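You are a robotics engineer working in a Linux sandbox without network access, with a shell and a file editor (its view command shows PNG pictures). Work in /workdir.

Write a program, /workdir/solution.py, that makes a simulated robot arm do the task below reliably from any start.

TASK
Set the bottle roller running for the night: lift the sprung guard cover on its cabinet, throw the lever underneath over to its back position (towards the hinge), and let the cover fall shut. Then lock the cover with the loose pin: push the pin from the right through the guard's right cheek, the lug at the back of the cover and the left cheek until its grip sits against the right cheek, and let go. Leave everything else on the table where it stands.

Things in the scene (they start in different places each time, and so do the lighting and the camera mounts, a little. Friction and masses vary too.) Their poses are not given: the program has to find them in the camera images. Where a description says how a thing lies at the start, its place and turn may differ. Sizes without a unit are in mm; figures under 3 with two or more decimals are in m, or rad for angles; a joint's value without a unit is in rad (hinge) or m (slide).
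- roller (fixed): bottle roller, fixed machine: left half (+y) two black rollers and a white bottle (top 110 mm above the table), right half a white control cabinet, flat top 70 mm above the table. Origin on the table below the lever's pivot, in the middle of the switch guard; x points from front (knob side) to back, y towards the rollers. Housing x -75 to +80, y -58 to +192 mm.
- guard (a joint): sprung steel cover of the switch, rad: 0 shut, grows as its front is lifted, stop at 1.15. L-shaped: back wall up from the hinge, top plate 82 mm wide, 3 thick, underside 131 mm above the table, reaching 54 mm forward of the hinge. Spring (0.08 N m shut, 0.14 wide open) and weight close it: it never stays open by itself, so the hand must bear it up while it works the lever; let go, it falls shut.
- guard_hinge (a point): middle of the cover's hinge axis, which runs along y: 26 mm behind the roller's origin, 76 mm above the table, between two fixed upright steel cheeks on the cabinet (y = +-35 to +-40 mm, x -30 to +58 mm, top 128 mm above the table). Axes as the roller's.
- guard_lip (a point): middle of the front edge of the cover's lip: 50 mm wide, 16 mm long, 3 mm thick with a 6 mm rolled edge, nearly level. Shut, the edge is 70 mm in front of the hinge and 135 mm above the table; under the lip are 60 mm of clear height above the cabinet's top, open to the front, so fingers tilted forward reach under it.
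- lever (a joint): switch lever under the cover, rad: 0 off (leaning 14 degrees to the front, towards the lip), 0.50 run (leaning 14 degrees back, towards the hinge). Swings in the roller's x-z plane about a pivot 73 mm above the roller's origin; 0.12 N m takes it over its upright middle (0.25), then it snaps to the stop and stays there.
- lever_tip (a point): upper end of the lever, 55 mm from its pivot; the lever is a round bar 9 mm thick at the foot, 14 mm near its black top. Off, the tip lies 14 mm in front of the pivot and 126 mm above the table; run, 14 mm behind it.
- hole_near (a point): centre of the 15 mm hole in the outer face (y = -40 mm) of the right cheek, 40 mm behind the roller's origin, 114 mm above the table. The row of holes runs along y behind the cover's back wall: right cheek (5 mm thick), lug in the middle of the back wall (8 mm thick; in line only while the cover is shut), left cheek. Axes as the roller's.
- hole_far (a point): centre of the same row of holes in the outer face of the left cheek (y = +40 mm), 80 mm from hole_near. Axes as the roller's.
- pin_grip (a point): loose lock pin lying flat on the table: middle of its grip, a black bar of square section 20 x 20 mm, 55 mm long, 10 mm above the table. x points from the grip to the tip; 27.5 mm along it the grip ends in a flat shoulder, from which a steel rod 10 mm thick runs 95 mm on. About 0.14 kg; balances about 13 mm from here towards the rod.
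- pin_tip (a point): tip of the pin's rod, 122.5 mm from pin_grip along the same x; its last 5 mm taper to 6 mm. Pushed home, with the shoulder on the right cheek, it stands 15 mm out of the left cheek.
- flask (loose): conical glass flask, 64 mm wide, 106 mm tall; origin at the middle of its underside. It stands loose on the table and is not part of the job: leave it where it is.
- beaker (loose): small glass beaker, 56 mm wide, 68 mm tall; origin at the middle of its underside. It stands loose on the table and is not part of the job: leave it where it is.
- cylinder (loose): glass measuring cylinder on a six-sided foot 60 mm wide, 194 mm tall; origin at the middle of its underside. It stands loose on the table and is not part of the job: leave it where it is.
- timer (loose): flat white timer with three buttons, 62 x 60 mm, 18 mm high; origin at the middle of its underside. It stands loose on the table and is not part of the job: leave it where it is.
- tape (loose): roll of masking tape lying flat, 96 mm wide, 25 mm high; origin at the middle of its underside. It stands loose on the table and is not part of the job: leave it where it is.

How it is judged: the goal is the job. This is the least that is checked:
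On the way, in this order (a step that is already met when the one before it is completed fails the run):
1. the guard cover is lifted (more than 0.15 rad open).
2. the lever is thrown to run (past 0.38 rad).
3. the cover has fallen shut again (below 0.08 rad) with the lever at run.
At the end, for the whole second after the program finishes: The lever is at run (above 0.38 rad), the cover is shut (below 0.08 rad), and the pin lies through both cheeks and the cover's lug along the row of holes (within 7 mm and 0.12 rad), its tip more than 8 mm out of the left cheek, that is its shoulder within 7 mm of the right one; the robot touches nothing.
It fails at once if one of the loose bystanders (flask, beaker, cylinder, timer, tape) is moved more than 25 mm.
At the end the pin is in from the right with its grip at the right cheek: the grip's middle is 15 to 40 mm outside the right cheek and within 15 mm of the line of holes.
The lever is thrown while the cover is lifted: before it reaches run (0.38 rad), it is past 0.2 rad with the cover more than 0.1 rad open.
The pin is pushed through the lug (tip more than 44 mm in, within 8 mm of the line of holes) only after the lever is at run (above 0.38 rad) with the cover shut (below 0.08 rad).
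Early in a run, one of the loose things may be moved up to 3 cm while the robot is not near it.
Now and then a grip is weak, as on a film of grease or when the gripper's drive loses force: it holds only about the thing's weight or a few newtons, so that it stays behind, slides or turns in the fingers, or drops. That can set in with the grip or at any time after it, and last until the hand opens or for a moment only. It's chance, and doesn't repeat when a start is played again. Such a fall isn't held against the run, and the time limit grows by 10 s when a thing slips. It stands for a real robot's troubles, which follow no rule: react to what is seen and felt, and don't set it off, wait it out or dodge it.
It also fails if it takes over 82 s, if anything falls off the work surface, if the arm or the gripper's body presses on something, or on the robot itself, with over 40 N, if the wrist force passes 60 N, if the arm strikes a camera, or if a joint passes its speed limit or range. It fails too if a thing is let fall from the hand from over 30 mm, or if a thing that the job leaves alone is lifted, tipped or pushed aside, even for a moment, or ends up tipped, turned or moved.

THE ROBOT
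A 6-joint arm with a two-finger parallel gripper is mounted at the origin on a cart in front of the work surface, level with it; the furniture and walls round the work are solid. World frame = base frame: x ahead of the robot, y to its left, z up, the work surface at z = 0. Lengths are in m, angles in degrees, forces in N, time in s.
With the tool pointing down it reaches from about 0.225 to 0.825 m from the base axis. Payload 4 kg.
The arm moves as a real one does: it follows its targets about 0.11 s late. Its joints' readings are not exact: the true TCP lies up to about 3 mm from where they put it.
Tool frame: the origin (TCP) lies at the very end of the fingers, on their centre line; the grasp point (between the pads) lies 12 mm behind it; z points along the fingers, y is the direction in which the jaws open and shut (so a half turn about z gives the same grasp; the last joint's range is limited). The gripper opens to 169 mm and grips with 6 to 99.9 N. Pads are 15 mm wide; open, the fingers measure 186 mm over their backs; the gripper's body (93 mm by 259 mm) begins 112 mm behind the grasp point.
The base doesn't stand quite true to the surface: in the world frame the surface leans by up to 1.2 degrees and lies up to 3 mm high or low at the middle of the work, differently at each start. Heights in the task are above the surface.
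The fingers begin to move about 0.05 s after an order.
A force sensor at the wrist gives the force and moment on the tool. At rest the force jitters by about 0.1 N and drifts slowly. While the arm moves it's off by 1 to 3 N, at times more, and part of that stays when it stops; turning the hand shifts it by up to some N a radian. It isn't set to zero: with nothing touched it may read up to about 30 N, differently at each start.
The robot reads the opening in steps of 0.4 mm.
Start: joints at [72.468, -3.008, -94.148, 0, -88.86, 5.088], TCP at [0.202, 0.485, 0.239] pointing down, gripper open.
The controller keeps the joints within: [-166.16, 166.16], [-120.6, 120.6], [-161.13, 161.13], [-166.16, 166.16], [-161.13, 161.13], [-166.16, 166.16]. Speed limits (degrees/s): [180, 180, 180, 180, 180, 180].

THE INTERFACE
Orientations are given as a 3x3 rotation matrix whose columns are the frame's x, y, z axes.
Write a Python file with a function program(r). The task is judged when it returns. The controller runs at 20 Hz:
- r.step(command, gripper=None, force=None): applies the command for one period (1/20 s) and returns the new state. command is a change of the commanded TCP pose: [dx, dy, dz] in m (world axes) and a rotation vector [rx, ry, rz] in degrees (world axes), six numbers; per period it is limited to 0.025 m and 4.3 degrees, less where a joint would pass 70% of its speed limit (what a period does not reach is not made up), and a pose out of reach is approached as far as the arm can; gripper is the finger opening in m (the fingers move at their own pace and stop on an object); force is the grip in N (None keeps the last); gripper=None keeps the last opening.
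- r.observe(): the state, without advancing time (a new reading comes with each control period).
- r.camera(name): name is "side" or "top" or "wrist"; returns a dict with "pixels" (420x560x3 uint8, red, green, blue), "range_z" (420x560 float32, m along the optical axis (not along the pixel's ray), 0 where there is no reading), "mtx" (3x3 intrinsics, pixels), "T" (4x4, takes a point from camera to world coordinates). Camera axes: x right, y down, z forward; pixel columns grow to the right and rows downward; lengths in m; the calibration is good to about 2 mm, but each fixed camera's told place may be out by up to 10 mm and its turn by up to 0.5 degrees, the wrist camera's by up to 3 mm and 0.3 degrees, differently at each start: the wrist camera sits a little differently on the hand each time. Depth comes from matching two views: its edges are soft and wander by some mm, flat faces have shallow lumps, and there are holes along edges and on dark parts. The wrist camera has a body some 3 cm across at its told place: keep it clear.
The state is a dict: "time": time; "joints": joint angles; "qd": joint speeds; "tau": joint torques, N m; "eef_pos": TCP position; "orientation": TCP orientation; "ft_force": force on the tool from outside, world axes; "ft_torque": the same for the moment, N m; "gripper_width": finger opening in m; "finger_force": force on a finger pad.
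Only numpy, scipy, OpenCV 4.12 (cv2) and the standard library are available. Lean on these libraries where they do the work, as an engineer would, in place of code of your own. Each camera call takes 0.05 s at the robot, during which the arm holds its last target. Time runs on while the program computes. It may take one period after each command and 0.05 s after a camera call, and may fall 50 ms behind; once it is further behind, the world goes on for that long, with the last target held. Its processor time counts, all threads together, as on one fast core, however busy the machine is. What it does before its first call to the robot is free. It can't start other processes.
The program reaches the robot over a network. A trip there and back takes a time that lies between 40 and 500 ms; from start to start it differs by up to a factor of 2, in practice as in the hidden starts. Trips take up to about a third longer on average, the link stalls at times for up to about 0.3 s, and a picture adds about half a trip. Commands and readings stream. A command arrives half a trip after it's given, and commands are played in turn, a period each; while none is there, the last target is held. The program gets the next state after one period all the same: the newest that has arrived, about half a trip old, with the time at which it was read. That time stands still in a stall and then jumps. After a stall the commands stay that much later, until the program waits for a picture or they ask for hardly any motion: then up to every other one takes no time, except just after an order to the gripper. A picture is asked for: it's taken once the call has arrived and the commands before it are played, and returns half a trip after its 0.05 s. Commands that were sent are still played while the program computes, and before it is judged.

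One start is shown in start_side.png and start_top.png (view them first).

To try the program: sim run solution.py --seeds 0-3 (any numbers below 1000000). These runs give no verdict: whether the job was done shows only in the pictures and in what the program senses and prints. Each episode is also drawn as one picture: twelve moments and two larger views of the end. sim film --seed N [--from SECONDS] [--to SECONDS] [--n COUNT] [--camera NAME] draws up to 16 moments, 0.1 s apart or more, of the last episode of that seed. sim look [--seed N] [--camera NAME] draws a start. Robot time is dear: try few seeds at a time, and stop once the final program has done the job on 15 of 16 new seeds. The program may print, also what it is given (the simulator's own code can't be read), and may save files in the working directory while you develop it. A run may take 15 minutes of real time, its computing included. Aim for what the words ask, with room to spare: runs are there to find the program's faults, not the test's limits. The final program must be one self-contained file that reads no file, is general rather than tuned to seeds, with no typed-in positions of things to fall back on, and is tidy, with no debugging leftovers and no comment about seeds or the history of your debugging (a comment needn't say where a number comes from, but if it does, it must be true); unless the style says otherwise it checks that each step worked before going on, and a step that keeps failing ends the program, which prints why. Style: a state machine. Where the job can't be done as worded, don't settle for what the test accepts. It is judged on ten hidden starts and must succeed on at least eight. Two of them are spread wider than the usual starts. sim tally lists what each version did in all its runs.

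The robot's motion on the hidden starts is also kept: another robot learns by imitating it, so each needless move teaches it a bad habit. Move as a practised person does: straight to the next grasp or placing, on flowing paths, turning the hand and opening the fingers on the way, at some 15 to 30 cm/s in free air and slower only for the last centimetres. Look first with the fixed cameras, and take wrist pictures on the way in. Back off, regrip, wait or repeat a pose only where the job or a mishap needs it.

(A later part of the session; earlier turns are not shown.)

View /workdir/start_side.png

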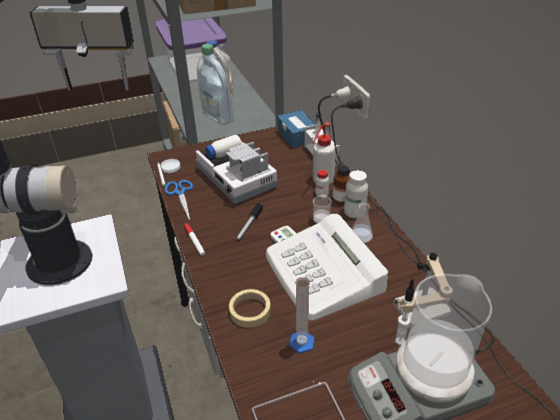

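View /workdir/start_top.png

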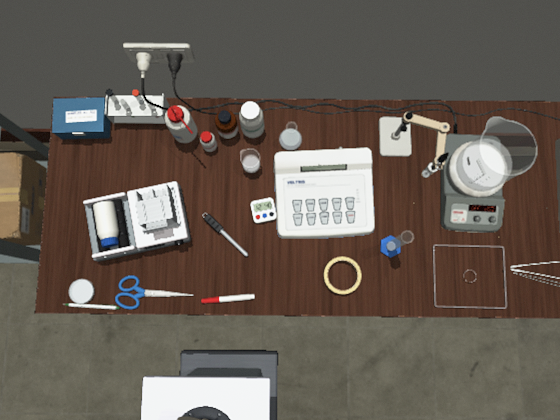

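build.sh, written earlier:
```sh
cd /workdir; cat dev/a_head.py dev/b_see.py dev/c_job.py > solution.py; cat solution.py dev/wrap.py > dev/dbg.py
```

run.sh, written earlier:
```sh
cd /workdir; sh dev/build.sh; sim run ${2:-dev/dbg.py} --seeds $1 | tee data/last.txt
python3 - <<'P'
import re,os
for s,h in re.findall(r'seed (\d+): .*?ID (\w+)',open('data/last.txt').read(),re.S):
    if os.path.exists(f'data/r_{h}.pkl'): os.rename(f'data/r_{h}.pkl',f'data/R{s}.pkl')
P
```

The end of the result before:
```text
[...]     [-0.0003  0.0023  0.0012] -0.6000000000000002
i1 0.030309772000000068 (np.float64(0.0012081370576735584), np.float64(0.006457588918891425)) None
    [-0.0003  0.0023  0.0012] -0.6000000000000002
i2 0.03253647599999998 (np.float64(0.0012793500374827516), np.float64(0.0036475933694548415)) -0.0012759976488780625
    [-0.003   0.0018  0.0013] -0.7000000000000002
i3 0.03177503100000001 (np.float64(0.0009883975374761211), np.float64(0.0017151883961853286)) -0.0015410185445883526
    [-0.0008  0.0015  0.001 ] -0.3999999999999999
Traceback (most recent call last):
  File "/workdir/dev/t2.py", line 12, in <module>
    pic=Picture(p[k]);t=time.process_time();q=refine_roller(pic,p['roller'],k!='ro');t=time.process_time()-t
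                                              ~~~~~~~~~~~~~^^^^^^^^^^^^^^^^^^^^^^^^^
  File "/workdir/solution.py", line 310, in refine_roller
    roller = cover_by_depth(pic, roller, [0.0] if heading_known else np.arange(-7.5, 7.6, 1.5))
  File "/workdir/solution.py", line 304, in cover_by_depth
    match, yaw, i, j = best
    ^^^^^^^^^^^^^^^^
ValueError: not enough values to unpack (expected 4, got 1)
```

```bash
cd /workdir; sed -i 's/best = (-1.0,)/best = (-np.inf,)/' dev/b_see.py; sh dev/build.sh; OMP_NUM_THREADS=1 python3 dev/t2.py | tail -n +15
```

```text
lev 0.01841735599999983 (np.float64(0.017342923977408498), np.float64(0.4134308382795029)) None
0.0 [-0.033  0.005  0.008] [-0.144  0.039]
0.01 [-0.003  0.007  0.008] [-0.043  0.036]
0.02 [-0.019  0.007  0.008] [-0.088  0.036]
0.03 [-0.02   0.007  0.008] [-0.087  0.057]
0.04 [-0.012  0.007  0.008] [-0.064  0.037]
0.05 [-0.008  0.007  0.008] [-0.078  0.034]
0.06 [-0.008  0.007  0.011] [-0.047  0.048]
0.07 [-0.005  0.007  0.013] [-0.05   0.036]
0.08 [-0.003  0.011  0.013] [-0.064  0.037]
0.09 [0.003 0.012 0.014] [-0.062  0.078]
0.1 [0.007 0.013 0.019] [-0.068  0.113]
0.11 [0.012 0.021 0.026] [-0.069  0.105]
0.12 [0.022 0.028 0.029] [-0.062  0.078]
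0.13 [0.025 0.028 0.029] [-0.058  0.086]
0.14 [0.03  0.03  0.031] [-0.048  0.092]
tall [0.11225347 0.12278085]
0 [0.27 0.02 0.03] [0.59 0.07] -10 g [-175.   -0.   -1.] -0.012 0 [0.017] [0.0, 0.0, 0.0, 0.0] [0.0, 0.0, 0.0, 0.0] [0.0, 0.0, 0.0, 0.0] 0.025
1 [0.2  0.   0.04] [0.57  0.155] 14 g [-72.   1.  -1.] -0.012 0 [0.025] [0.0, 0.0, 0.0, 0.0] [0.0, 0.0, 0.0, 0.0] [-53.0, 7.0, -2.0, -9.0] 0.025
2 [0.18 0.   0.01] [0.565 0.075] -10 g [-72.   1.   1.] -0.012 0 [0.025] [0.0, 0.0, 0.0, 0.0] [0.0, 0.0, 0.0, 0.0] [0.0, 0.0, 0.0, 0.0] 0.025
3 [0.19 0.01 0.02] [0.55  0.105] -6 g [69. -0. -1.] -0.012 0 [0.018] [0.0, 0.0, 0.0, 0.0] [0.0, 0.0, 0.0, 0.0] [0.0, 0.0, 0.0, 0.0] 0.025
4 [0.18 0.   0.01] [0.595 0.1  ] -10 g [88.  0.  1.] -0.012 0 [0.021] [0.0, 0.0, 0.0, 0.0] [0.0, 0.0, 0.0, 0.0] [0.0, 0.0, 0.0, 0.0] 0.025
5 [0.22 0.01 0.02] [0.545 0.09 ] -6 g [-92.   1.  -0.] -0.012 0 [0.025] [0.0, 0.0, 0.0, 0.0] [0.0, 0.0, 0.0, 0.0] [0.0, 0.0, 0.0, 0.0] 0.025
6 [0.18 0.   0.01] [0.575 0.07 ] -2 g [84.  0.  1.] -0.012 0 [0.017] [0.0, 0.0, 0.0, 0.0] [0.0, 0.0, 0.0, 0.0] [0.0, 0.0, 0.0, 0.0] 0.025
7 [0.18 0.   0.01] [0.585 0.11 ] 0 g [56. -1. -0.] -0.012 0 [0.025] [0.0, 0.0, 0.0, 0.0] [0.0, 0.0, 0.0, 0.0] [0.0, 0.0, 0.0, 0.0] 0.025
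Traceback (most recent call last):
  File "/workdir/dev/t2.py", line 23, in <module>
    t2=time.process_time();g=plan_grasp(j.pin,ob);t3=time.process_time()
                             ~~~~~~~~~~^^^^^^^^^^
  File "/workdir/solution.py", line 529, in plan_grasp
    raise Failure('the pin lies where the hand cannot take it')
solution.Failure: the pin lies where the hand cannot take it
```

```bash
cd /workdir; cat > dev/t3.py <<'E'
import pickle,time,sys
sys.path.insert(0,'.')
from solution import *
np.set_printoptions(suppress=True,linewidth=200)
for s in range(20):
    d=pickle.load(open(f'data/F{s}.pkl','rb'));pic=Picture(d['top']);tb=find_table(pic)
    j=Job.__new__(Job);j.pin=find_pin(pic,tb);ob=j.without_pin(apply(tb,tops(pic.cloud(tb)[pic.valid])))
    h=j.pin@frame((.012,0,-.005));g=to_pose(h);q=apply(inverse(h),ob);m=(abs(q[:,0])<.035)&(abs(q[:,1])<.055)
    print(s,[clearance(g,ob,[b]).round(3)[0].item() for b in HAND_BOXES],(q[m][np.argsort(abs(q[m,1]))][:4]*1e3).round().tolist(),ob[(ob[:,0]>.65)&(ob[:,0]<.8)&(abs(ob[:,1]-.05)<.15),2].max().round(3))
E
python3 dev/t3.py
```

```text
0 [0.025, 0.025, 0.025, 0.017, 0.025] [] 0.175
1 [0.025, 0.025, 0.025, 0.025, 0.025] [] 0.167
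2 [0.025, 0.025, 0.025, 0.025, 0.025] [[34.0, -43.0, 7.0]] 0.182
3 [0.025, 0.025, 0.025, 0.018, 0.025] [] 0.177
4 [0.021, 0.025, 0.025, 0.025, 0.025] [[-28.0, 38.0, 8.0]] 0.16
5 [0.025, 0.025, 0.025, 0.025, 0.025] [] 0.173
6 [0.017, 0.025, 0.025, 0.025, 0.025] [[-21.0, -44.0, 7.0]] 0.173
7 [0.025, 0.025, 0.025, 0.025, 0.025] [] 0.188
8 [0.025, 0.025, 0.025, 0.025, 0.025] [] 0.174
9 [0.025, 0.025, 0.025, 0.025, 0.025] [] 0.167
10 [0.012, 0.025, 0.025, 0.025, 0.025] [[-33.0, 22.0, 8.0], [1.0, 44.0, 7.0]] 0.172
11 [0.025, 0.025, 0.025, 0.025, 0.025] [] 0.163
12 [0.025, 0.025, 0.025, 0.025, 0.025] [] 0.166
13 [0.025, 0.025, 0.025, 0.025, 0.025] [] 0.179
14 [0.025, 0.025, 0.025, 0.025, 0.025] [[-35.0, -36.0, 8.0]] 0.165
15 [0.025, 0.025, 0.025, 0.005, 0.025] [] 0.18
16 [0.025, 0.025, 0.025, 0.025, 0.025] [] 0.173
17 [0.025, 0.025, 0.025, 0.025, 0.025] [[-33.0, 48.0, 14.0], [-29.0, 51.0, 14.0], [-24.0, 53.0, 14.0], [-31.0, 55.0, 22.0]] 0.169
18 [0.016, 0.025, 0.025, 0.025, 0.025] [[11.0, 48.0, 7.0], [21.0, 52.0, 10.0], [16.0, 53.0, 9.0], [12.0, 53.0, 12.0]] 0.164
19 [0.025, 0.025, 0.025, 0.025, 0.025] [] 0.164
```

```bash
cd /workdir; sed -i 's/heights > 0.012/heights > 0.016/' dev/b_see.py; sh dev/build.sh; python3 - <<'E'
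import pickle
from solution import *
d=pickle.load(open(f'data/F8.pkl','rb'));pic=Picture(d['top']);tb=find_table(pic)
j=Job.__new__(Job);j.pin=find_pin(pic,tb);ob=j.without_pin(apply(tb,tops(pic.cloud(tb)[pic.valid])))
h=j.pin@frame((.012,0,-.005));g=to_pose(h);print(g,joints_for(g),turned_into_range(g),within_range(g),clearance(g,ob,HAND_BOXES))
E
```

```text
[ 6.99259280e-01 -9.21254294e-01  2.23346786e-02 -1.85550275e+02
 -4.17277477e-01  1.51620585e-01] [[-50.35538386  81.20674964  -0.          -0.40661644 -98.98224434
  135.13151638]] [ 6.99259280e-01 -9.21254294e-01  2.23346786e-02 -1.85550275e+02
 -4.17277477e-01  1.51620585e-01] [False] [0.025]
```

```bash
cd /workdir; python3 - <<'E'
b=open('dev/b_see.py').read()
b=b.replace('''        centres = centre + grid(''','''        if not 0.25 < np.hypot(*centre[:2]) < 0.82:
            continue
        centres = centre + grid(''')
b=b.replace("ridge *= colourless(rod[..., 0, :]) & (rod[..., 0, 2] > 50)","ridge *= colourless(rod[..., 0, :]) & (rod[..., 0, 2] > 50) & (rod[..., 2].min(axis=-1) > 0)")
open('dev/b_see.py','w').write(b)
E
sh dev/build.sh; OMP_NUM_THREADS=1 python3 dev/t2.py | tail -n 20; python3 - <<'E'
import pickle,solution as S,numpy as np
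pm=S.pin_match
for s in range(20):
    d=pickle.load(open(f'data/F{s}.pkl','rb'));o=[]
    for n in('top','side'):
        pic=S.Picture(d[n]);tb=S.find_table(pic);sc=[]
        def f(*a):
            m=pm(*a);sc.append(round(float(m.max()),2));return m
        S.pin_match=f;S.find_pin(pic,tb,.17);o.append(sorted(sc)[::-1][:3])
    print(s,o)
E
```

```text
0 [0.2  0.01 0.02] [0.59 0.07] -10 g [-175.   -0.   -1.] -0.012 0 [0.017] [0.0, 0.0, 0.0, 0.0] [0.0, 0.0, 0.0, 0.0] [0.0, 0.0, 0.0, 0.0] 0.025
1 [0.19 0.   0.04] [0.57  0.155] 14 g [-72.   1.  -1.] -0.012 0 [0.025] [0.0, 0.0, 0.0, 0.0] [0.0, 0.0, 0.0, 0.0] [-53.0, 7.0, -2.0, -9.0] 0.025
2 [0.18 0.   0.01] [0.565 0.075] -10 g [-72.   1.   1.] -0.012 0 [0.025] [0.0, 0.0, 0.0, 0.0] [0.0, 0.0, 0.0, 0.0] [0.0, 0.0, 0.0, 0.0] 0.025
3 [0.19 0.   0.01] [0.55  0.105] -6 g [69. -0. -1.] -0.012 0 [0.018] [0.0, 0.0, 0.0, 0.0] [0.0, 0.0, 0.0, 0.0] [0.0, 0.0, 0.0, 0.0] 0.025
4 [0.2  0.01 0.01] [0.595 0.1  ] -10 g [88.  0.  1.] -0.012 0 [0.025] [0.0, 0.0, 0.0, 0.0] [0.0, 0.0, 0.0, 0.0] [0.0, 0.0, 0.0, 0.0] 0.025
5 [0.19 0.   0.02] [0.545 0.09 ] -6 g [-92.   1.  -0.] -0.012 0 [0.025] [0.0, 0.0, 0.0, 0.0] [0.0, 0.0, 0.0, 0.0] [0.0, 0.0, 0.0, 0.0] 0.025
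6 [0.19 0.   0.01] [0.575 0.07 ] -2 g [84.  0.  1.] -0.012 0 [0.025] [0.0, 0.0, 0.0, 0.0] [0.0, 0.0, 0.0, 0.0] [0.0, 0.0, 0.0, 0.0] 0.025
7 [0.19 0.   0.02] [0.585 0.11 ] 0 g [56. -1. -0.] -0.012 0 [0.025] [0.0, 0.0, 0.0, 0.0] [0.0, 0.0, 0.0, 0.0] [0.0, 0.0, 0.0, 0.0] 0.025
8 [0.19 0.   0.03] [0.555 0.05 ] -10 g [-145.   -0.   -0.] -0.012 0 [0.025] [0.0, 0.0, 0.0, 0.0] [0.0, 0.0, 0.0, 0.0] [0.0, 0.0, 0.0, 0.0] 0.025
9 [0.19 0.   0.02] [0.605 0.075] 6 g [-110.   -1.   -0.] -0.012 0 [0.025] [0.0, 0.0, 0.0, 0.0] [0.0, 0.0, 0.0, 0.0] [0.0, 0.0, 0.0, 0.0] 0.025
10 [0.19 0.   0.02] [0.6   0.065] -8 g [-137.    0.   -1.] -0.012 0 [0.025] [0.0, 0.0, 0.0, 0.0] [0.0, 0.0, 0.0, 0.0] [0.0, 0.0, 0.0, 0.0] 0.025
11 [0.19 0.   0.01] [0.575 0.095] 6 g [97.  0. -0.] -0.012 0 [0.025] [0.0, 0.0, 0.0, 0.0] [0.0, 0.0, 0.0, 0.0] [0.0, 0.0, 0.0, 0.0] 0.025
12 [0.19 0.   0.02] [0.565 0.15 ] -8 g [95.  0. -1.] -0.012 0 [0.025] [0.0, 0.0, 0.0, 0.0] [0.0, 0.0, 0.0, 0.0] [0.0, 0.0, 0.0, 0.0] 0.025
13 [0.18 0.01 0.01] [0.605 0.14 ] -6 g [-53.   1.  -0.] -0.012 0 [0.025] [0.0, 0.0, 0.0, 0.0] [0.0, 0.0, 0.0, 0.0] [0.0, 0.0, 0.0, 0.0] 0.025
14 [0.19 0.   0.02] [0.59 0.09] 10 g [-92.  -0.   1.] -0.012 0 [0.025] [0.0, 0.0, 0.0, 0.0] [0.0, 0.0, 0.0, 0.0] [0.0, 0.0, 0.0, 0.0] 0.025
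15 [0.18 0.02 0.02] [0.585 0.13 ] -10 g [-170.   -0.   -7.] -0.012 -8 [0.025] [0.0, 0.0, 0.0, 0.0] [0.0, 0.0, 0.0, 0.0] [0.0, 0.0, 0.0, 0.0] 0.025
16 [0.19 0.   0.01] [0.58  0.105] -8 g [49.  1. -0.] -0.012 0 [0.025] [0.0, 0.0, 0.0, 0.0] [0.0, 0.0, 0.0, 0.0] [0.0, 0.0, 0.0, 0.0] 0.025
17 [0.19 0.   0.02] [0.585 0.065] -2 g [-123.    1.   -0.] -0.012 0 [0.025] [0.0, 0.0, 0.0, 0.0] [0.0, 0.0, 0.0, 0.0] [0.0, 0.0, 0.0, 0.0] 0.025
18 [0.19 0.   0.02] [0.57 0.13] -10 g [-170.    1.   -0.] -0.012 -5 [0.021] [0.0, 0.0, 0.0, 0.0] [0.0, 0.0, 0.0, 0.0] [0.0, 0.0, 0.0, 0.0] 0.025
19 [0.18 0.   0.02] [0.575 0.155] -10 g [-109.    1.    1.] -0.012 0 [0.025] [0.0, 0.0, 0.0, 0.0] [0.0, 0.0, 0.0, 0.0] [0.0, 0.0, 0.0, 0.0] 0.025
0 [[1.0], [1.0, 0.76]]
1 [[1.0, 0.41, 0.22], [1.0, 0.58, 0.32]]
2 [[1.0, 0.18], [1.0, 0.71]]
3 [[1.0, 0.21, 0.18], [1.0, 0.77, 0.55]]
4 [[1.0, 0.23, 0.18], [1.0, 0.73, 0.53]]
5 [[1.0, 0.33], [1.0, 0.63, 0.51]]
6 [[1.0, 0.32, 0.31], [1.0, 0.46]]
7 [[1.0, 0.2], [1.0, 0.74, 0.45]]
8 [[1.0, 0.32, 0.32], [1.0, 0.64, 0.55]]
9 [[1.0, 0.43, 0.27], [1.0, 0.66, 0.6]]
10 [[1.0, 0.41, 0.36], [0.67, 0.58, 0.55]]
11 [[1.0, 0.27], [1.0, 0.77, 0.42]]
12 [[1.0, 0.2], [1.0, 0.47, 0.44]]
13 [[1.0, 0.3], [1.0, 0.83, 0.45]]
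14 [[1.0, 0.2], [1.0, 0.94, 0.35]]
15 [[1.0, 0.35, 0.29], [1.0, 0.52]]
16 [[1.0, 0.21], [1.0, 0.73, 0.44]]
17 [[1.0, 0.4, 0.36], [1.0, 0.6, 0.46]]
18 [[1.0, 0.23, 0.23], [1.0, 0.86]]
19 [[1.0, 0.33], [1.0, 0.87]]
```

```bash
cd /workdir; sed -i 's/best = (0.55, None)/best = (0.65, None)/' dev/b_see.py; sed -i 's/pin = find_pin(side, table, highest)/pin = find_pin(side, table)/' dev/c_job.py; sh dev/run.sh 0-1;  sh dev/run.sh 15
```

```text
seed 0: ran (23.27 s, 0.47 s of it while the program computed)
  peaks (forces smoothed over 0.04 s; joint_speed as a share of its limit): {'wrist_N': 6.94, 'joint_speed': 0.4}
  printed:
    The lever is at run and the cover is shut and locked.
    ID 8b5323 survey 2.9  | find_guard 0.3  | throw_lever 2.3  maxF 6.2 | shut_cover 1.3  | check_cover 0.4  | locate_pin 0.3  | reach_pin 3.0  | grasp_pin 1.8 pose [0.45, -0.391, 0.005, -175.887, 10.028, -0.449] w 19.9 maxF 2.4 | carry_pin 4.1  | aim_pin 0.4 held [-12.1   0.5   1.5] yaw -0.5 pitch -10.2 droller [0.  0.  1.7] -0.3 | insert_pin 3.3  maxF 2.9 | check_seat 0.3 gap -0.4 | release_pin 1.5 gap -0.1
seed 1: ran (21.07 s, 0.67 s of it while the program computed)
  peaks (forces smoothed over 0.04 s; joint_speed as a share of its limit): {'wrist_N': 6.29, 'joint_speed': 0.36}
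  printed:
    The lever is at run and the cover is shut and locked.
    ID 5b3efe survey 2.5  | find_guard 0.2  | throw_lever 2.3  maxF 6.4 | shut_cover 1.3  | check_cover 0.2  | locate_pin 0.2  | reach_pin 2.6  | grasp_pin 1.9 pose [0.467, -0.393, 0.007, -71.746, 0.433, -0.846] w 19.9 maxF 2.7 | carry_pin 3.4  | aim_pin 0.3 held [5.6 2.7 4. ] yaw -1.8 pitch 0.4 droller [-1.  -3.   1.2] -0.4 | insert_pin 3.2  maxF 2.5 | check_seat 0.2 gap -0.7 | release_pin 1.3 gap -0.5
seed 0 drawn, picture: /workdir/pics/film_24_0.png
seed 1 drawn, picture: /workdir/pics/film_24_1.png
2 run
seed 15: ran (23.56 s, 0.64 s of it while the program computed)
  peaks (forces smoothed over 0.04 s; joint_speed as a share of its limit): {'wrist_N': 6.33, 'joint_speed': 0.54}
  printed:
    The lever is at run and the cover is shut and locked.
    ID 791951 survey 2.7  | find_guard 0.3  | throw_lever 2.5  maxF 6.3 | shut_cover 1.3  | check_cover 0.6  | locate_pin 0.3  | reach_pin 3.1  | grasp_pin 1.9 pose [0.567, -0.035, 0.007, -163.721, 20.351, -0.853] w 21.1 maxF 3.5 | carry_pin 3.9  | aim_pin 0.4 held [-14.5   6.   -2.5] yaw -9.6 pitch -18.6 droller [-3.8 -1.  -0. ] 0.0 | insert_pin 3.1  maxF 1.4 | check_seat 0.4 gap 1.0 | release_pin 1.6 gap 1.9
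seed 15 drawn, picture: /workdir/pics/film_25_15.png
1 run
```

```bash
cd /workdir; cat > dev/show.py <<'E'
import pickle,sys
sys.path.insert(0,'.')
from solution import *
def draw(im,pic,T,pts,c=(0,255,0)):
    p=apply(inverse(pic.T)@T,pts)@pic.K.T;uv=p[:,:2]/p[:,2:]
    cv2.polylines(im,[(uv*16).astype(np.int32)],False,c,1,cv2.LINE_AA,4)
PINO=np.array([[-.0275,.01,0],[.0275,.01,0],[.0275,.005,0],[.1225,.005,0],[.1225,-.005,0],[.0275,-.005,0],[.0275,-.01,0],[-.0275,-.01,0],[-.0275,.01,0]])
ims=[];want=sys.argv[2].split(',') if len(sys.argv)>2 else None
for s in sys.argv[1].split(','):
    log,pics,snaps,c2h=pickle.load(open(f'data/R{s}.pkl','rb'));cnt={}
    for tag,n,p,st in pics:
        if tag=='init' or (want and tag not in want):continue
        k=cnt.get((tag,n),0);cnt[tag,n]=k+1;sn=[x[1] for x in snaps if x[0]==tag];sn=sn[k] if k<len(sn) else snaps[-1][1]
        pic=Picture(p);im=p['pixels'][...,::-1].copy()
        if tag in('find_guard','aim_pin'):
            for ax,pl,lo,hi,h in GUARD_EDGES+CABINET_EDGES:
                q=np.array([[lo,pl,h],[hi,pl,h]]);draw(im,pic,sn['roller'],q if ax else q[:,[1,0,2]])
        if tag in('reach_pin','locate_pin') and sn['pin'] is not None: draw(im,pic,sn['pin'],PINO)
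        if tag=='aim_pin': draw(im,pic,pic.T@c2h@sn['held'],PINO)
        im=im[:340];cv2.putText(im,f"{s} {tag} {st['time']:.1f}",(5,334),0,.55,(0,255,255),1);ims.append(im)
while len(ims)%4: ims.append(0*ims[0])
cv2.imwrite('m.png',np.vstack([np.hstack(ims[i:i+4]) for i in range(0,len(ims),4)]))
E
python3 dev/show.py 0,1,15 reach_pin,aim_pin,check_seat,release_pin
```

View /workdir/m.png

View /workdir/pics/film_25_15.png

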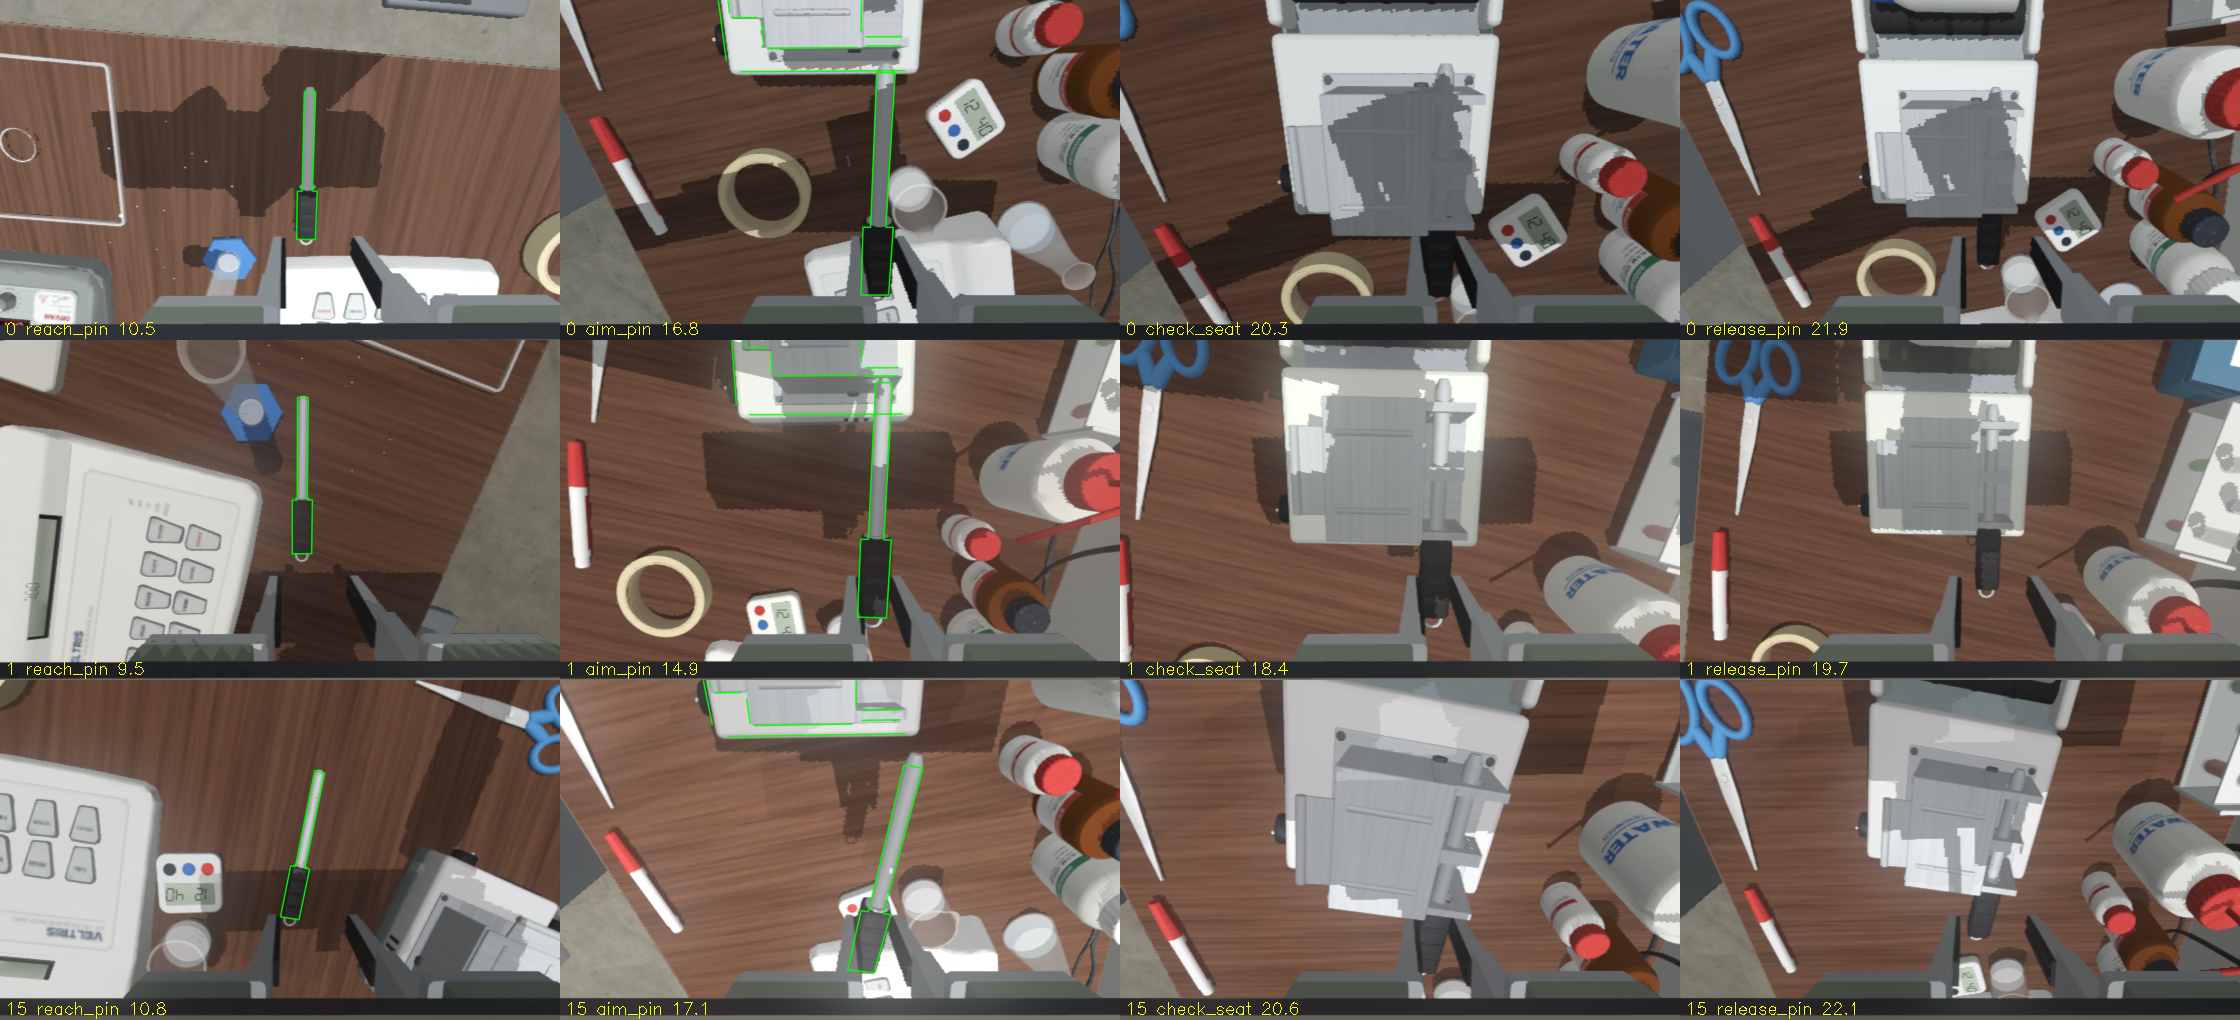

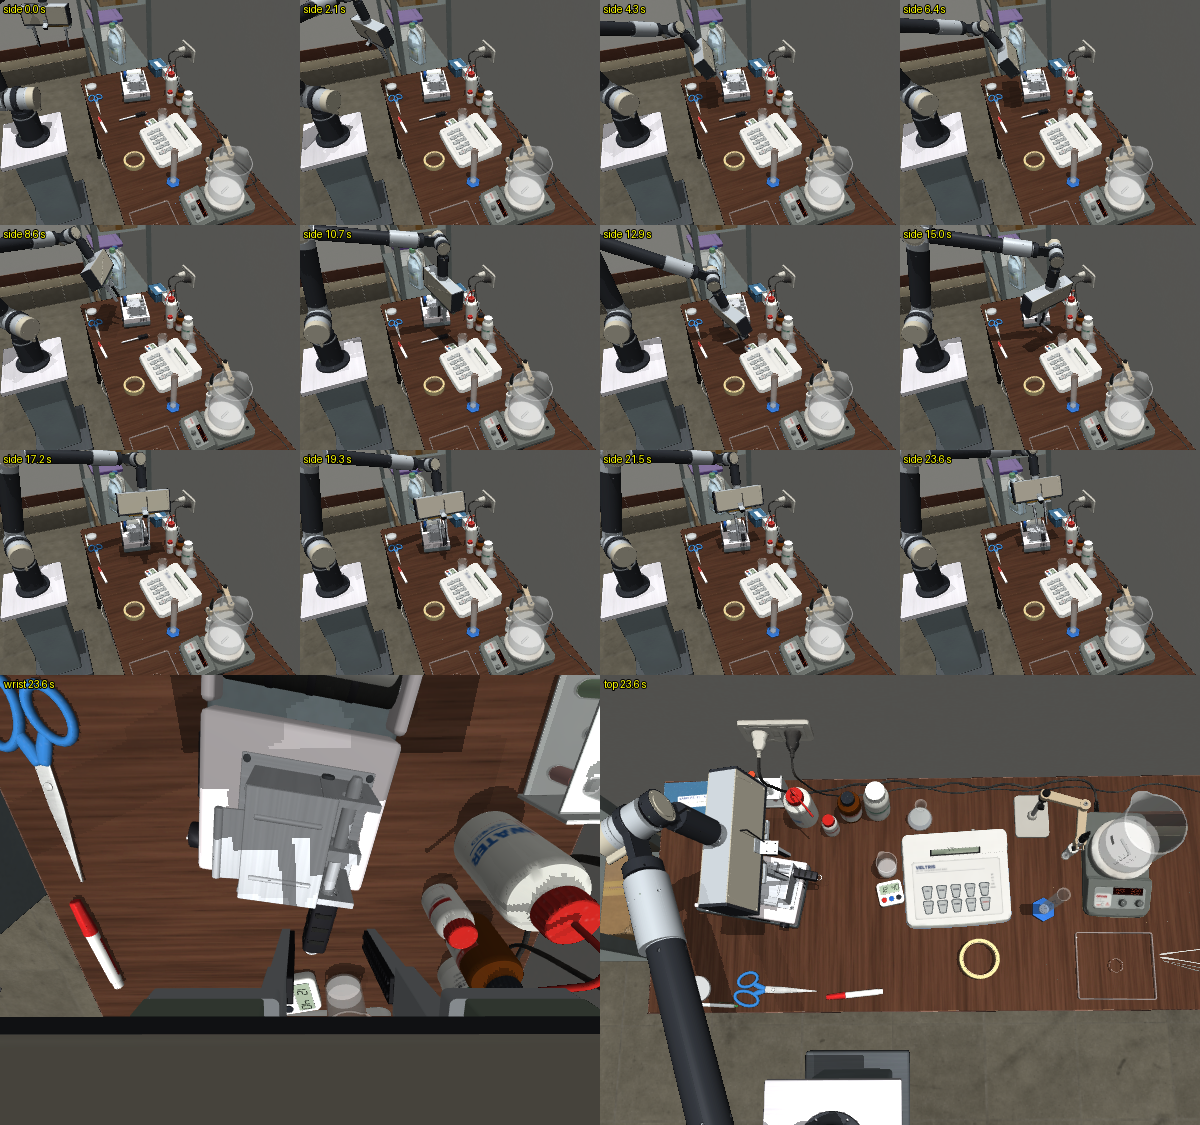

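```bash
cd /workdir; cat > dev/t4.py <<'E'
import pickle,sys
sys.path.insert(0,'.')
from solution import *
np.set_printoptions(suppress=True,linewidth=200)
for s in sys.argv[1].split(','):
    log,pics,snaps,c2h=pickle.load(open(f'data/R{s}.pkl','rb'))
    for tag in('locate_pin','reach_pin'):
        sn=[x[1] for x in snaps if x[0]==tag][0];pin,ob=sn['pin'],sn['obstacles']
        h=pin@frame((.012,0,-.005));g=turned_into_range(to_pose(h));q=apply(inverse(to_frame(g)),ob);m=(abs(q[:,0])<.13)&(abs(q[:,1])<.16)&(q[:,2]>.11)
        print(s,tag,pin[:3,3].round(3),[clearance(g,ob,[b]).round(3)[0].item() for b in HAND_BOXES],(q[m].min(0)*1e3).round() if m.any() else None,(q[m].max(0)*1e3).round() if m.any() else None, plan_grasp(pin,ob).round(3))
E
python3 dev/t4.py 0,1,15
```

```text
0 locate_pin [ 0.464 -0.39   0.007] [0.025, 0.025, 0.025, 0.011, 0.025] [-91.  69. 116.] [-58. 116. 164.] [   0.452   -0.391    0.003 -176.212    9.921   -0.849]
0 reach_pin [ 0.461 -0.39   0.009] [0.025, 0.025, 0.025, 0.011, 0.025] [-91.  70. 115.] [-58. 117. 163.] [   0.45    -0.391    0.005 -175.887   10.028   -0.449]
1 locate_pin [ 0.461 -0.386  0.012] [0.005, 0.025, 0.025, 0.025, 0.025] [ 81.  38. 128.] [126.  65. 171.] [  0.459  -0.38    0.007 -72.011   0.353  -1.108]
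1 reach_pin [ 0.469 -0.398  0.012] [0.005, 0.025, 0.025, 0.025, 0.025] [ 81.  32. 113.] [126.  76. 187.] [  0.467  -0.393   0.007 -71.746   0.433  -0.846]
15 locate_pin [ 0.576 -0.023  0.01 ] [0.025, 0.025, 0.025, -0.007, 0.025] [-113. -159.  110.] [-22. -99. 138.] [   0.564   -0.023    0.007 -168.613   -0.086   -7.067]
15 reach_pin [ 0.577 -0.035  0.01 ] [0.025, 0.025, 0.025, -0.01, 0.025] [-111. -160.  110.] [-13. -99. 138.] [   0.567   -0.035    0.007 -163.721   20.351   -0.853]
```

```bash
cd /workdir; python3 - <<'E'
import pickle
from solution import *
log,pics,snaps,c2h=pickle.load(open(f'data/R1.pkl','rb'))
sn=[x[1] for x in snaps if x[0]=='locate_pin'][0];q=apply(inverse(sn['pin']),sn['obstacles']);m=(abs(q[:,0])<.06)&(abs(q[:,1])<.06);print((q[m]*1e3).round())
t=[p for p in pics if p[1]=='top'];ims=[]
for p in t:
    pic=Picture(p[2]);tb=find_table(pic);h=pic.cloud(tb)[...,2];v=cv2.applyColorMap((np.clip((h+.01)/.05,0,1)*255).astype(np.uint8),cv2.COLORMAP_TURBO);ims.append(np.hstack([p[2]['pixels'][...,::-1],v]))
cv2.imwrite('m.png',cv2.resize(np.vstack(ims),None,fx=1.5,fy=1.5))
E
```

View /workdir/m.png

```text
[[ 11.  37.   8.]
 [  2.  40.   8.]
 [ -3.  42.   9.]
 [ -8.  43.   9.]
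 [-17.  46.   9.]
 [-22.  48.   8.]
 [-27.  49.   7.]
 [-32.  51.  10.]
 [ 22.  39.   8.]
 [ 17.  40.   9.]
 [ 13.  42.  11.]
 [  8.  43.  10.]
 [  3.  45.  14.]
 [ -2.  47.  13.]
 [ -6.  48.  13.]
 [-11.  50.  13.]
 [-16.  51.  13.]
 [-21.  53.  13.]
 [-25.  54.  11.]
 [-30.  56.  13.]
 [-35.  57.  13.]
 [-40.  59.  11.]
 [ 29.  42.   7.]
 [ 24.  44.  12.]
 [ 19.  45.  12.]
 [ 14.  47.  15.]
 [ 10.  48.  18.]
 [  5.  50.  16.]
 [ -0.  51.  20.]
 [ -5.  53.  19.]
 [-10.  54.  21.]
 [-14.  56.  13.]
 [-19.  57.  19.]
 [-24.  59.  14.]
 [ 35.  45.   8.]
 [ 30.  47.  15.]
 [ 25.  48.  16.]
 [ 21.  50.  16.]
 [ 16.  51.  14.]
 [ 11.  53.  17.]
 [  6.  54.  17.]
 [  2.  56.  19.]
 [ -3.  58.  16.]
 [ -8.  59.  20.]
 [ 41.  48.   6.]
 [ 36.  50.  14.]
 [ 32.  52.  15.]
 [ 27.  53.  22.]
 [ 22.  55.  21.]
 [ 17.  56.  19.]
 [ 13.  58.  18.]
 [  8.  59.  21.]
 [ 38.  55.  17.]
 [ 33.  56.  21.]
 [ 28.  58.  19.]
 [ 24.  59.  16.]
 [ 44.  58.   7.]
 [ 39.  59.  20.]]
```

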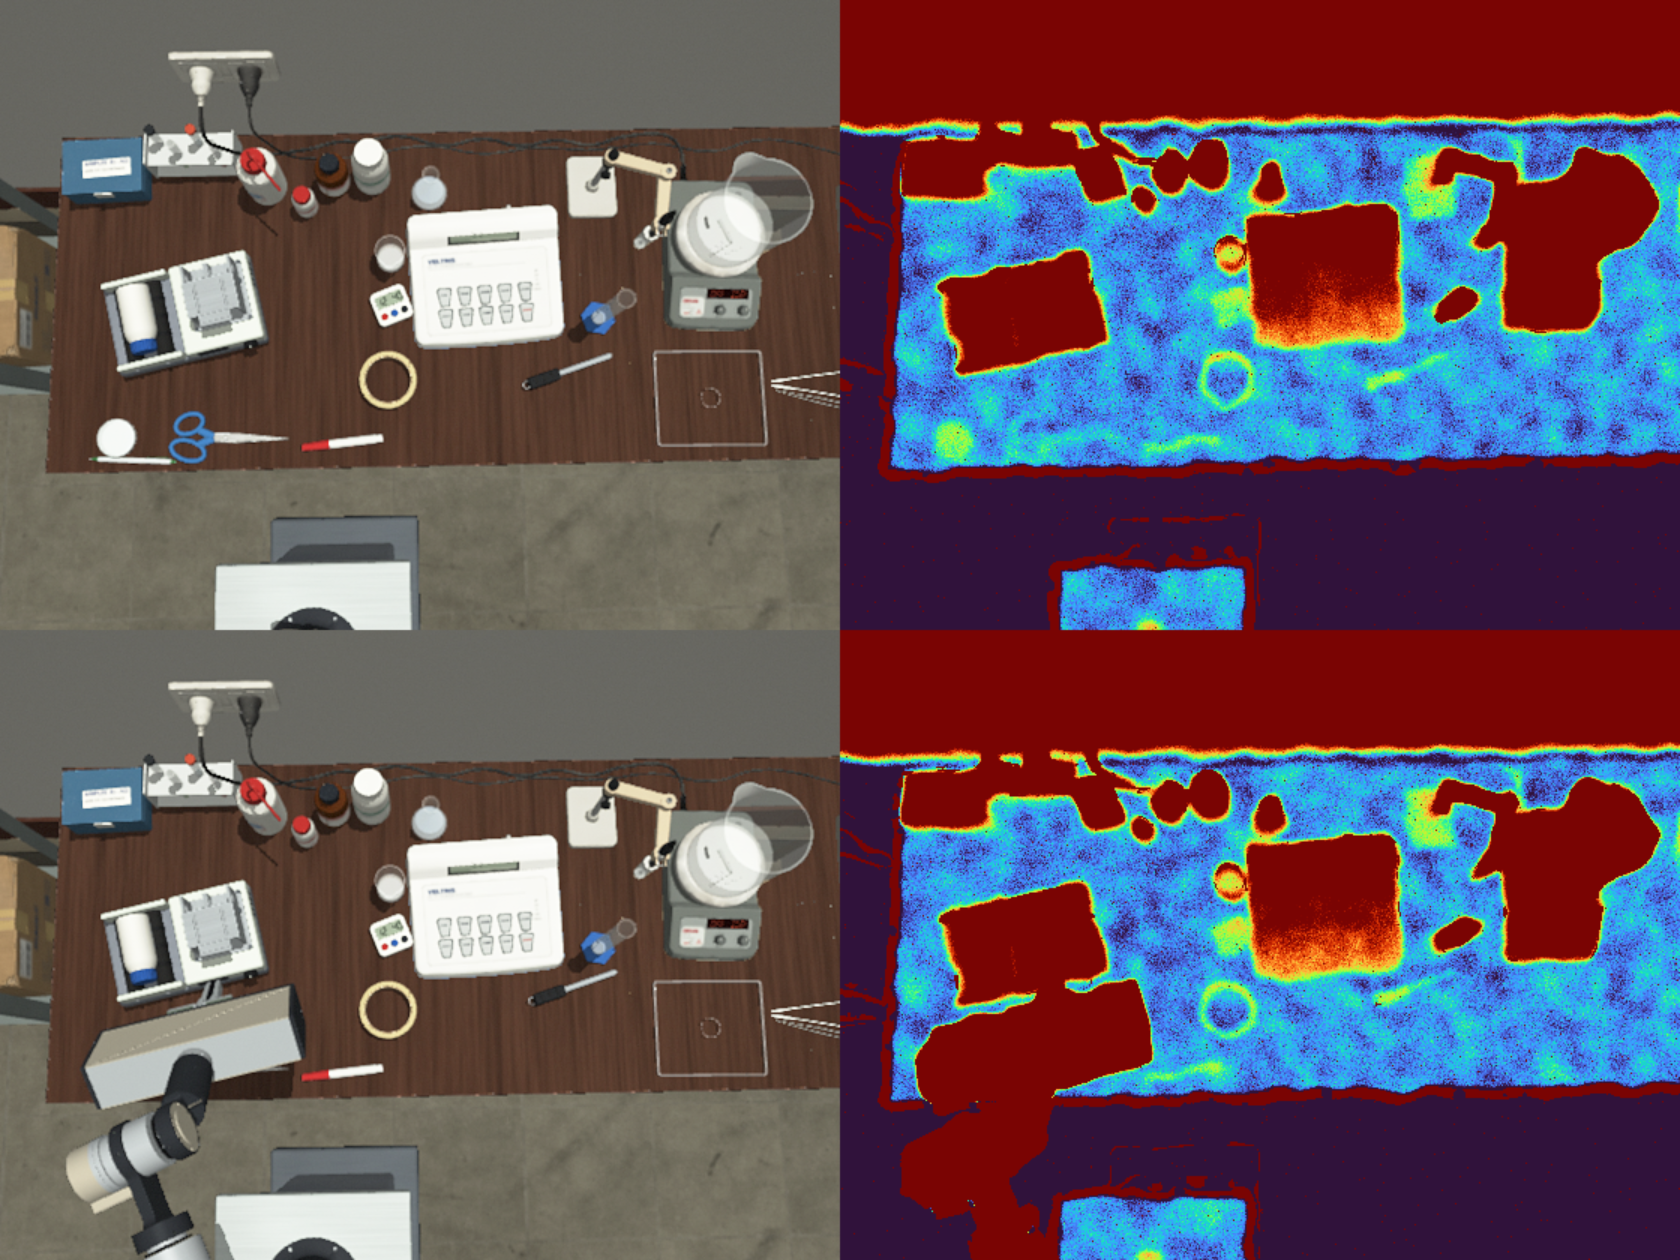

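```bash
cd /workdir; python3 - <<'E'
def sub(f,*pairs):
    s=open(f).read()
    for a,b in pairs:
        assert s.count(a)==1,(a,s.count(a));s=s.replace(a,b)
    open(f,'w').write(s)
sub('dev/a_head.py',("= 0.044, 0.003","= 0.038, 0.003"),
('''HAND_BOXES = [(-0.008, 0.008, -0.032, 0.032, 0.0), (-0.010, 0.010, -0.046, 0.046, 0.045),
              (-0.030, 0.030, -0.085, 0.085, 0.100), (-0.047, 0.047, -0.130, 0.130, 0.124),
              (0.047, 0.100, 0.003, 0.041, 0.205)]
''','''FINGER_BOXES = [(-0.008, 0.008, -0.029, 0.029, 0.0), (-0.010, 0.010, -0.043, 0.043, 0.045)]
BODY_BOXES = [(-0.030, 0.030, -0.085, 0.085, 0.100), (-0.047, 0.047, -0.130, 0.130, 0.124),
              (0.047, 0.100, 0.003, 0.041, 0.205)]
HAND_BOXES = FINGER_BOXES + BODY_BOXES
'''))
sub('dev/b_see.py',('''    """The upper surface of whatever stands on the table, one point per cell."""''','''    """The upper surface of whatever stands on the table, and the flanks of tall things below it."""'''),
('''    return np.c_[MAP_CORNER + cells * CELL, heights[tuple(cells.T)]]
''','''    top = np.c_[MAP_CORNER + cells * CELL, heights[tuple(cells.T)]]
    return np.vstack([top] + [top[top[:, 2] > 0.085 + down] - [0, 0, down] for down in (0.025, 0.050, 0.075, 0.100)])
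'''),
('''    # Seen from behind, the grip's upper edge hides the foot of the rod.
    eye = apply(inverse(pin), pic.T[:3, 3])
    hidden = max(0.0, shoulder - eye[0]) / eye[2] * 0.010
    return pin @ frame((shoulder - hidden - SHOULDER, 0, 0))''','''    # The step from black to steel lies above the axis: on the grip's edge from behind, on the rod from the front.
    eye = apply(inverse(pin), pic.T[:3, 3])
    slant = (eye[0] - shoulder) / eye[2]
    return pin @ frame((shoulder + slant * (0.006 if slant > 0 else 0.010) - SHOULDER, 0, 0))'''))
sub('dev/c_job.py',("(0.0075, 0, 0.032)","(0.0075, 0, 0.027)"),
('''    options = sorted((abs(pitch) / 10 + abs(roll) / 4 + (HOLD_AT - along) / 0.006 + (pitch > 0) / 2, along, pitch, roll)
                     for along in (HOLD_AT, 0.004, -0.006) for pitch in (0, -10, -20, -30, 10, 20)
                     for roll in (0, -6, 6, -12, 12))''','''    options = sorted((abs(pitch) / 10 + abs(roll) / 5 + back / 0.004 + (pitch > 0) / 2, back, pitch, roll)
                     for back in (0.0, 0.008, 0.018) for pitch in (0, -10, -20, -30, 10, 20)
                     for roll in (0, -5, 5, -10, 10))'''),
("for awkwardness, along, pitch, roll in options:","for awkwardness, back, pitch, roll in options:"),
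('''        lift = 0.005 *''','''        along = HOLD_AT - back - 0.00025 * max(pitch, 0)
        lift = 0.005 *'''),
("        gap = clearance(pose, obstacles, HAND_BOXES)[0]\n","        gap = min(2 * clearance(pose, obstacles, FINGER_BOXES)[0], clearance(pose, obstacles, BODY_BOXES)[0])\n"),
("legs = [(backed_off(grasp, 0.095), 0.2), (backed_off(grasp, 0.022), 0.2), (grasp, 0.06)]","legs = route(arm.pose, backed_off(grasp, 0.095), self.obstacles) + [(backed_off(grasp, 0.022), 0.2), (grasp, 0.06)]"),
("lifted = backed_off(arm.pose, 0.100)","lifted = raised(arm.pose, 0.100)"),
('''

# ---------------------------------------------------------------- moving''','''

def raised(pose, height):
    return turned_into_range(pose + [0, 0, height, 0, 0, 0])


# ---------------------------------------------------------------- moving'''),
('''        body = [box for box in HAND_BOXES if box[4] > 0.09]
''',''),("self.obstacles, body)","self.obstacles, BODY_BOXES)"),
("min(0.0015, room_for_cheek(self.held) - 0.003)","min(0.003, room_for_cheek(self.held) - 0.002)"),
("ROD + 0.0015, -0.002","ROD + 0.003, -0.002"),
("(down + [0, 0, max(hanging, 0) + height, 0, 0, 0] for","(raised(down, max(hanging, 0) + height) for"),
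("turned_into_range(self.pin_home + [0, 0, 0.125, 0, 0, 0])","raised(self.pin_home, 0.125)"),
("backed_off(arm.pose, max(0.0, 0.165 - arm.pose[2]))","raised(arm.pose, max(0.0, 0.165 - arm.pose[2]))"),
)
E
sh dev/run.sh 2-5 | grep -v drawn;  sh dev/run.sh 7-10 | grep -v drawn
```

```text
seed 2: ran (31.31 s, 0.79 s of it while the program computed)
  peaks (forces smoothed over 0.04 s; joint_speed as a share of its limit): {'wrist_N': 13.06, 'joint_speed': 0.4}
  printed:
    12.8 s: the pin has slipped out of the fingers
    22.2 s: the pin did not go in
    The lever is at run and the cover is shut and locked.
    ID 895591 survey 2.8  | find_guard 0.3  | throw_lever 2.5  maxF 6.6 | shut_cover 1.3  | check_cover 0.3  | locate_pin 0.3  | reach_pin 2.0  | grasp_pin 1.7 pose [0.4, -0.261, -0.001, -71.848, 0.793, 0.337] w 19.9 maxF 3.0 | carry_pin 0.7  | recover_pin 1.1  | locate_pin 0.5  | reach_pin 1.0  | grasp_pin 1.7 pose [0.391, -0.244, -0.0, -72.113, 0.81, 0.309] w 19.9 maxF 2.7 | carry_pin 2.8  | aim_pin 0.4 held [ 6.7 -7.8  5.2] yaw 5.7 pitch 0.2 droller [-0.8  0.5  1.3] -0.3 | insert_pin 2.9  maxF 12.1 | back_out 2.3  | aim_pin 0.3 held [5.8 2.  5.2] yaw -1.3 pitch 0.3 droller [-0.2  0.   0.2] -0.1 | insert_pin 3.3  maxF 4.2 | check_seat 0.3 gap 0.2 | release_pin 1.5 gap -0.1
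seed 3: ran (21.18 s, 0.57 s of it while the program computed)
  peaks (forces smoothed over 0.04 s; joint_speed as a share of its limit): {'wrist_N': 6.79, 'joint_speed': 0.62}
  printed:
    The lever is at run and the cover is shut and locked.
    ID 854849 survey 2.8  | find_guard 0.3  | throw_lever 2.4  maxF 6.6 | shut_cover 1.3  | check_cover 0.3  | locate_pin 0.4  | reach_pin 2.7  | grasp_pin 1.8 pose [0.366, -0.364, 0.0, 68.845, -0.726, -10.651] w 20.3 maxF 2.2 | carry_pin 2.3  | aim_pin 0.3 held [-12.2   1.2   1.1] yaw 0.2 pitch -0.1 droller [-1.2  0.5  0.6] -0.5 | insert_pin 3.2  maxF 2.0 | check_seat 0.4 gap -0.8 | release_pin 1.6 gap -1.0
seed 4: ran (19.64 s, 0.42 s of it while the program computed)
  peaks (forces smoothed over 0.04 s; joint_speed as a share of its limit): {'wrist_N': 7.74, 'joint_speed': 0.62}
  printed:
    The lever is at run and the cover is shut and locked.
    ID e6b32e survey 2.7  | find_guard 0.3  | throw_lever 2.4  maxF 6.3 | shut_cover 1.3  | check_cover 0.2  | locate_pin 0.2  | reach_pin 2.5  | grasp_pin 1.6 pose [0.439, -0.298, 0.004, 89.21, 0.158, 0.841] w 19.9 maxF 2.4 | carry_pin 2.0  | aim_pin 0.2 held [-12.1   0.5   5.2] yaw 0.1 pitch 0.0 droller [-4.5  2.  -0.3] -0.6 | insert_pin 3.3  maxF 4.0 | check_seat 0.2 gap -0.3 | release_pin 1.3 gap -0.5
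seed 5: ran (21.52 s, 0.34 s of it while the program computed)
  peaks (forces smoothed over 0.04 s; joint_speed as a share of its limit): {'wrist_N': 7.06, 'joint_speed': 0.38}
  printed:
    The lever is at run and the cover is shut and locked.
    ID 5bcee7 survey 2.9  | find_guard 0.4  | throw_lever 2.4  maxF 6.8 | shut_cover 1.3  | check_cover 0.3  | locate_pin 0.3  | reach_pin 2.4  | grasp_pin 1.6 pose [0.412, -0.321, -0.001, -92.043, 1.081, -0.096] w 19.9 maxF 2.7 | carry_pin 3.1  | aim_pin 0.3 held [-12.6  -0.4   4.4] yaw 0.2 pitch -0.1 droller [-2.8  4.  -1. ] -0.6 | insert_pin 3.3  maxF 1.7 | check_seat 0.4 gap -0.8 | release_pin 1.5 gap -0.5
4 run
seed 7: ran (21.22 s, 0.54 s of it while the program computed)
  peaks (forces smoothed over 0.04 s; joint_speed as a share of its limit): {'wrist_N': 6.03, 'joint_speed': 0.58}
  printed:
    The lever is at run and the cover is shut and locked.
    ID 3f827a survey 2.8  | find_guard 0.4  | throw_lever 2.4  maxF 6.9 | shut_cover 1.3  | check_cover 0.3  | locate_pin 0.3  | reach_pin 2.5  | grasp_pin 2.0 pose [0.345, -0.305, 0.003, 55.799, -0.949, 0.196] w 19.9 maxF 3.2 | carry_pin 2.3  | aim_pin 0.5 held [-11.7   1.3   4. ] yaw -0.0 pitch 0.0 droller [-0.7 -0.8  0.2] -0.2 | insert_pin 3.2  maxF 1.9 | check_seat 0.3 gap -1.3 | release_pin 1.6 gap -1.5
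seed 8: ran (21.83 s, 0.45 s of it while the program computed)
  peaks (forces smoothed over 0.04 s; joint_speed as a share of its limit): {'wrist_N': 7.63, 'joint_speed': 0.44}
  printed:
    The lever is at run and the cover is shut and locked.
    ID 24d854 survey 2.8  | find_guard 0.4  | throw_lever 2.4  maxF 6.0 | shut_cover 1.3  | check_cover 0.3  | locate_pin 0.2  | reach_pin 2.5  | grasp_pin 1.7 pose [0.47, -0.131, 0.004, -145.658, -0.414, -0.37] w 19.9 maxF 2.3 | carry_pin 3.8  | aim_pin 0.3 held [-11.7   1.4   4.7] yaw 0.1 pitch -0.1 droller [-1.2  0.5  0.6] -0.3 | insert_pin 3.3  maxF 1.8 | check_seat 0.3 gap -0.3 | release_pin 1.3 gap -0.5
seed 9: ran (22.59 s, 0.62 s of it while the program computed)
  peaks (forces smoothed over 0.04 s; joint_speed as a share of its limit): {'wrist_N': 6.49, 'joint_speed': 0.55}
  printed:
    9.6 s: the pin is not under the hand
    The lever is at run and the cover is shut and locked.
    ID ab2940 survey 2.8  | find_guard 0.2  | throw_lever 2.3  maxF 6.5 | shut_cover 1.3  | check_cover 0.2  | locate_pin 0.4  | reach_pin 2.2  | locate_pin 0.4  | reach_pin 0.8  | grasp_pin 1.8 pose [0.491, -0.01, 0.004, -109.949, -0.852, -0.726] w 19.9 maxF 2.5 | carry_pin 3.5  | aim_pin 0.3 held [5.8 0.3 4.1] yaw -0.6 pitch 0.0 droller [1.  2.8 0.3] -0.2 | insert_pin 3.2  maxF 3.6 | check_seat 0.2 gap -0.8 | release_pin 1.4 gap -1.1
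seed 10: ran (22.39 s, 0.62 s of it while the program computed)
  peaks (forces smoothed over 0.04 s; joint_speed as a share of its limit): {'wrist_N': 6.93, 'joint_speed': 0.4}
  printed:
    The lever is at run and the cover is shut and locked.
    ID 17c211 survey 2.9  | find_guard 0.3  | throw_lever 2.6  maxF 6.8 | shut_cover 1.3  | check_cover 0.3  | locate_pin 0.3  | reach_pin 2.5  | grasp_pin 1.8 pose [0.424, -0.344, 0.006, -136.648, -0.286, 4.219] w 20.3 maxF 3.1 | carry_pin 3.7  | aim_pin 0.4 held [-11.7   2.6   2.6] yaw -0.0 pitch 0.1 droller [-3.  -3.   0.9] -0.8 | insert_pin 3.2  maxF 2.5 | check_seat 0.3 gap -0.3 | release_pin 1.5 gap -0.4
4 run
```

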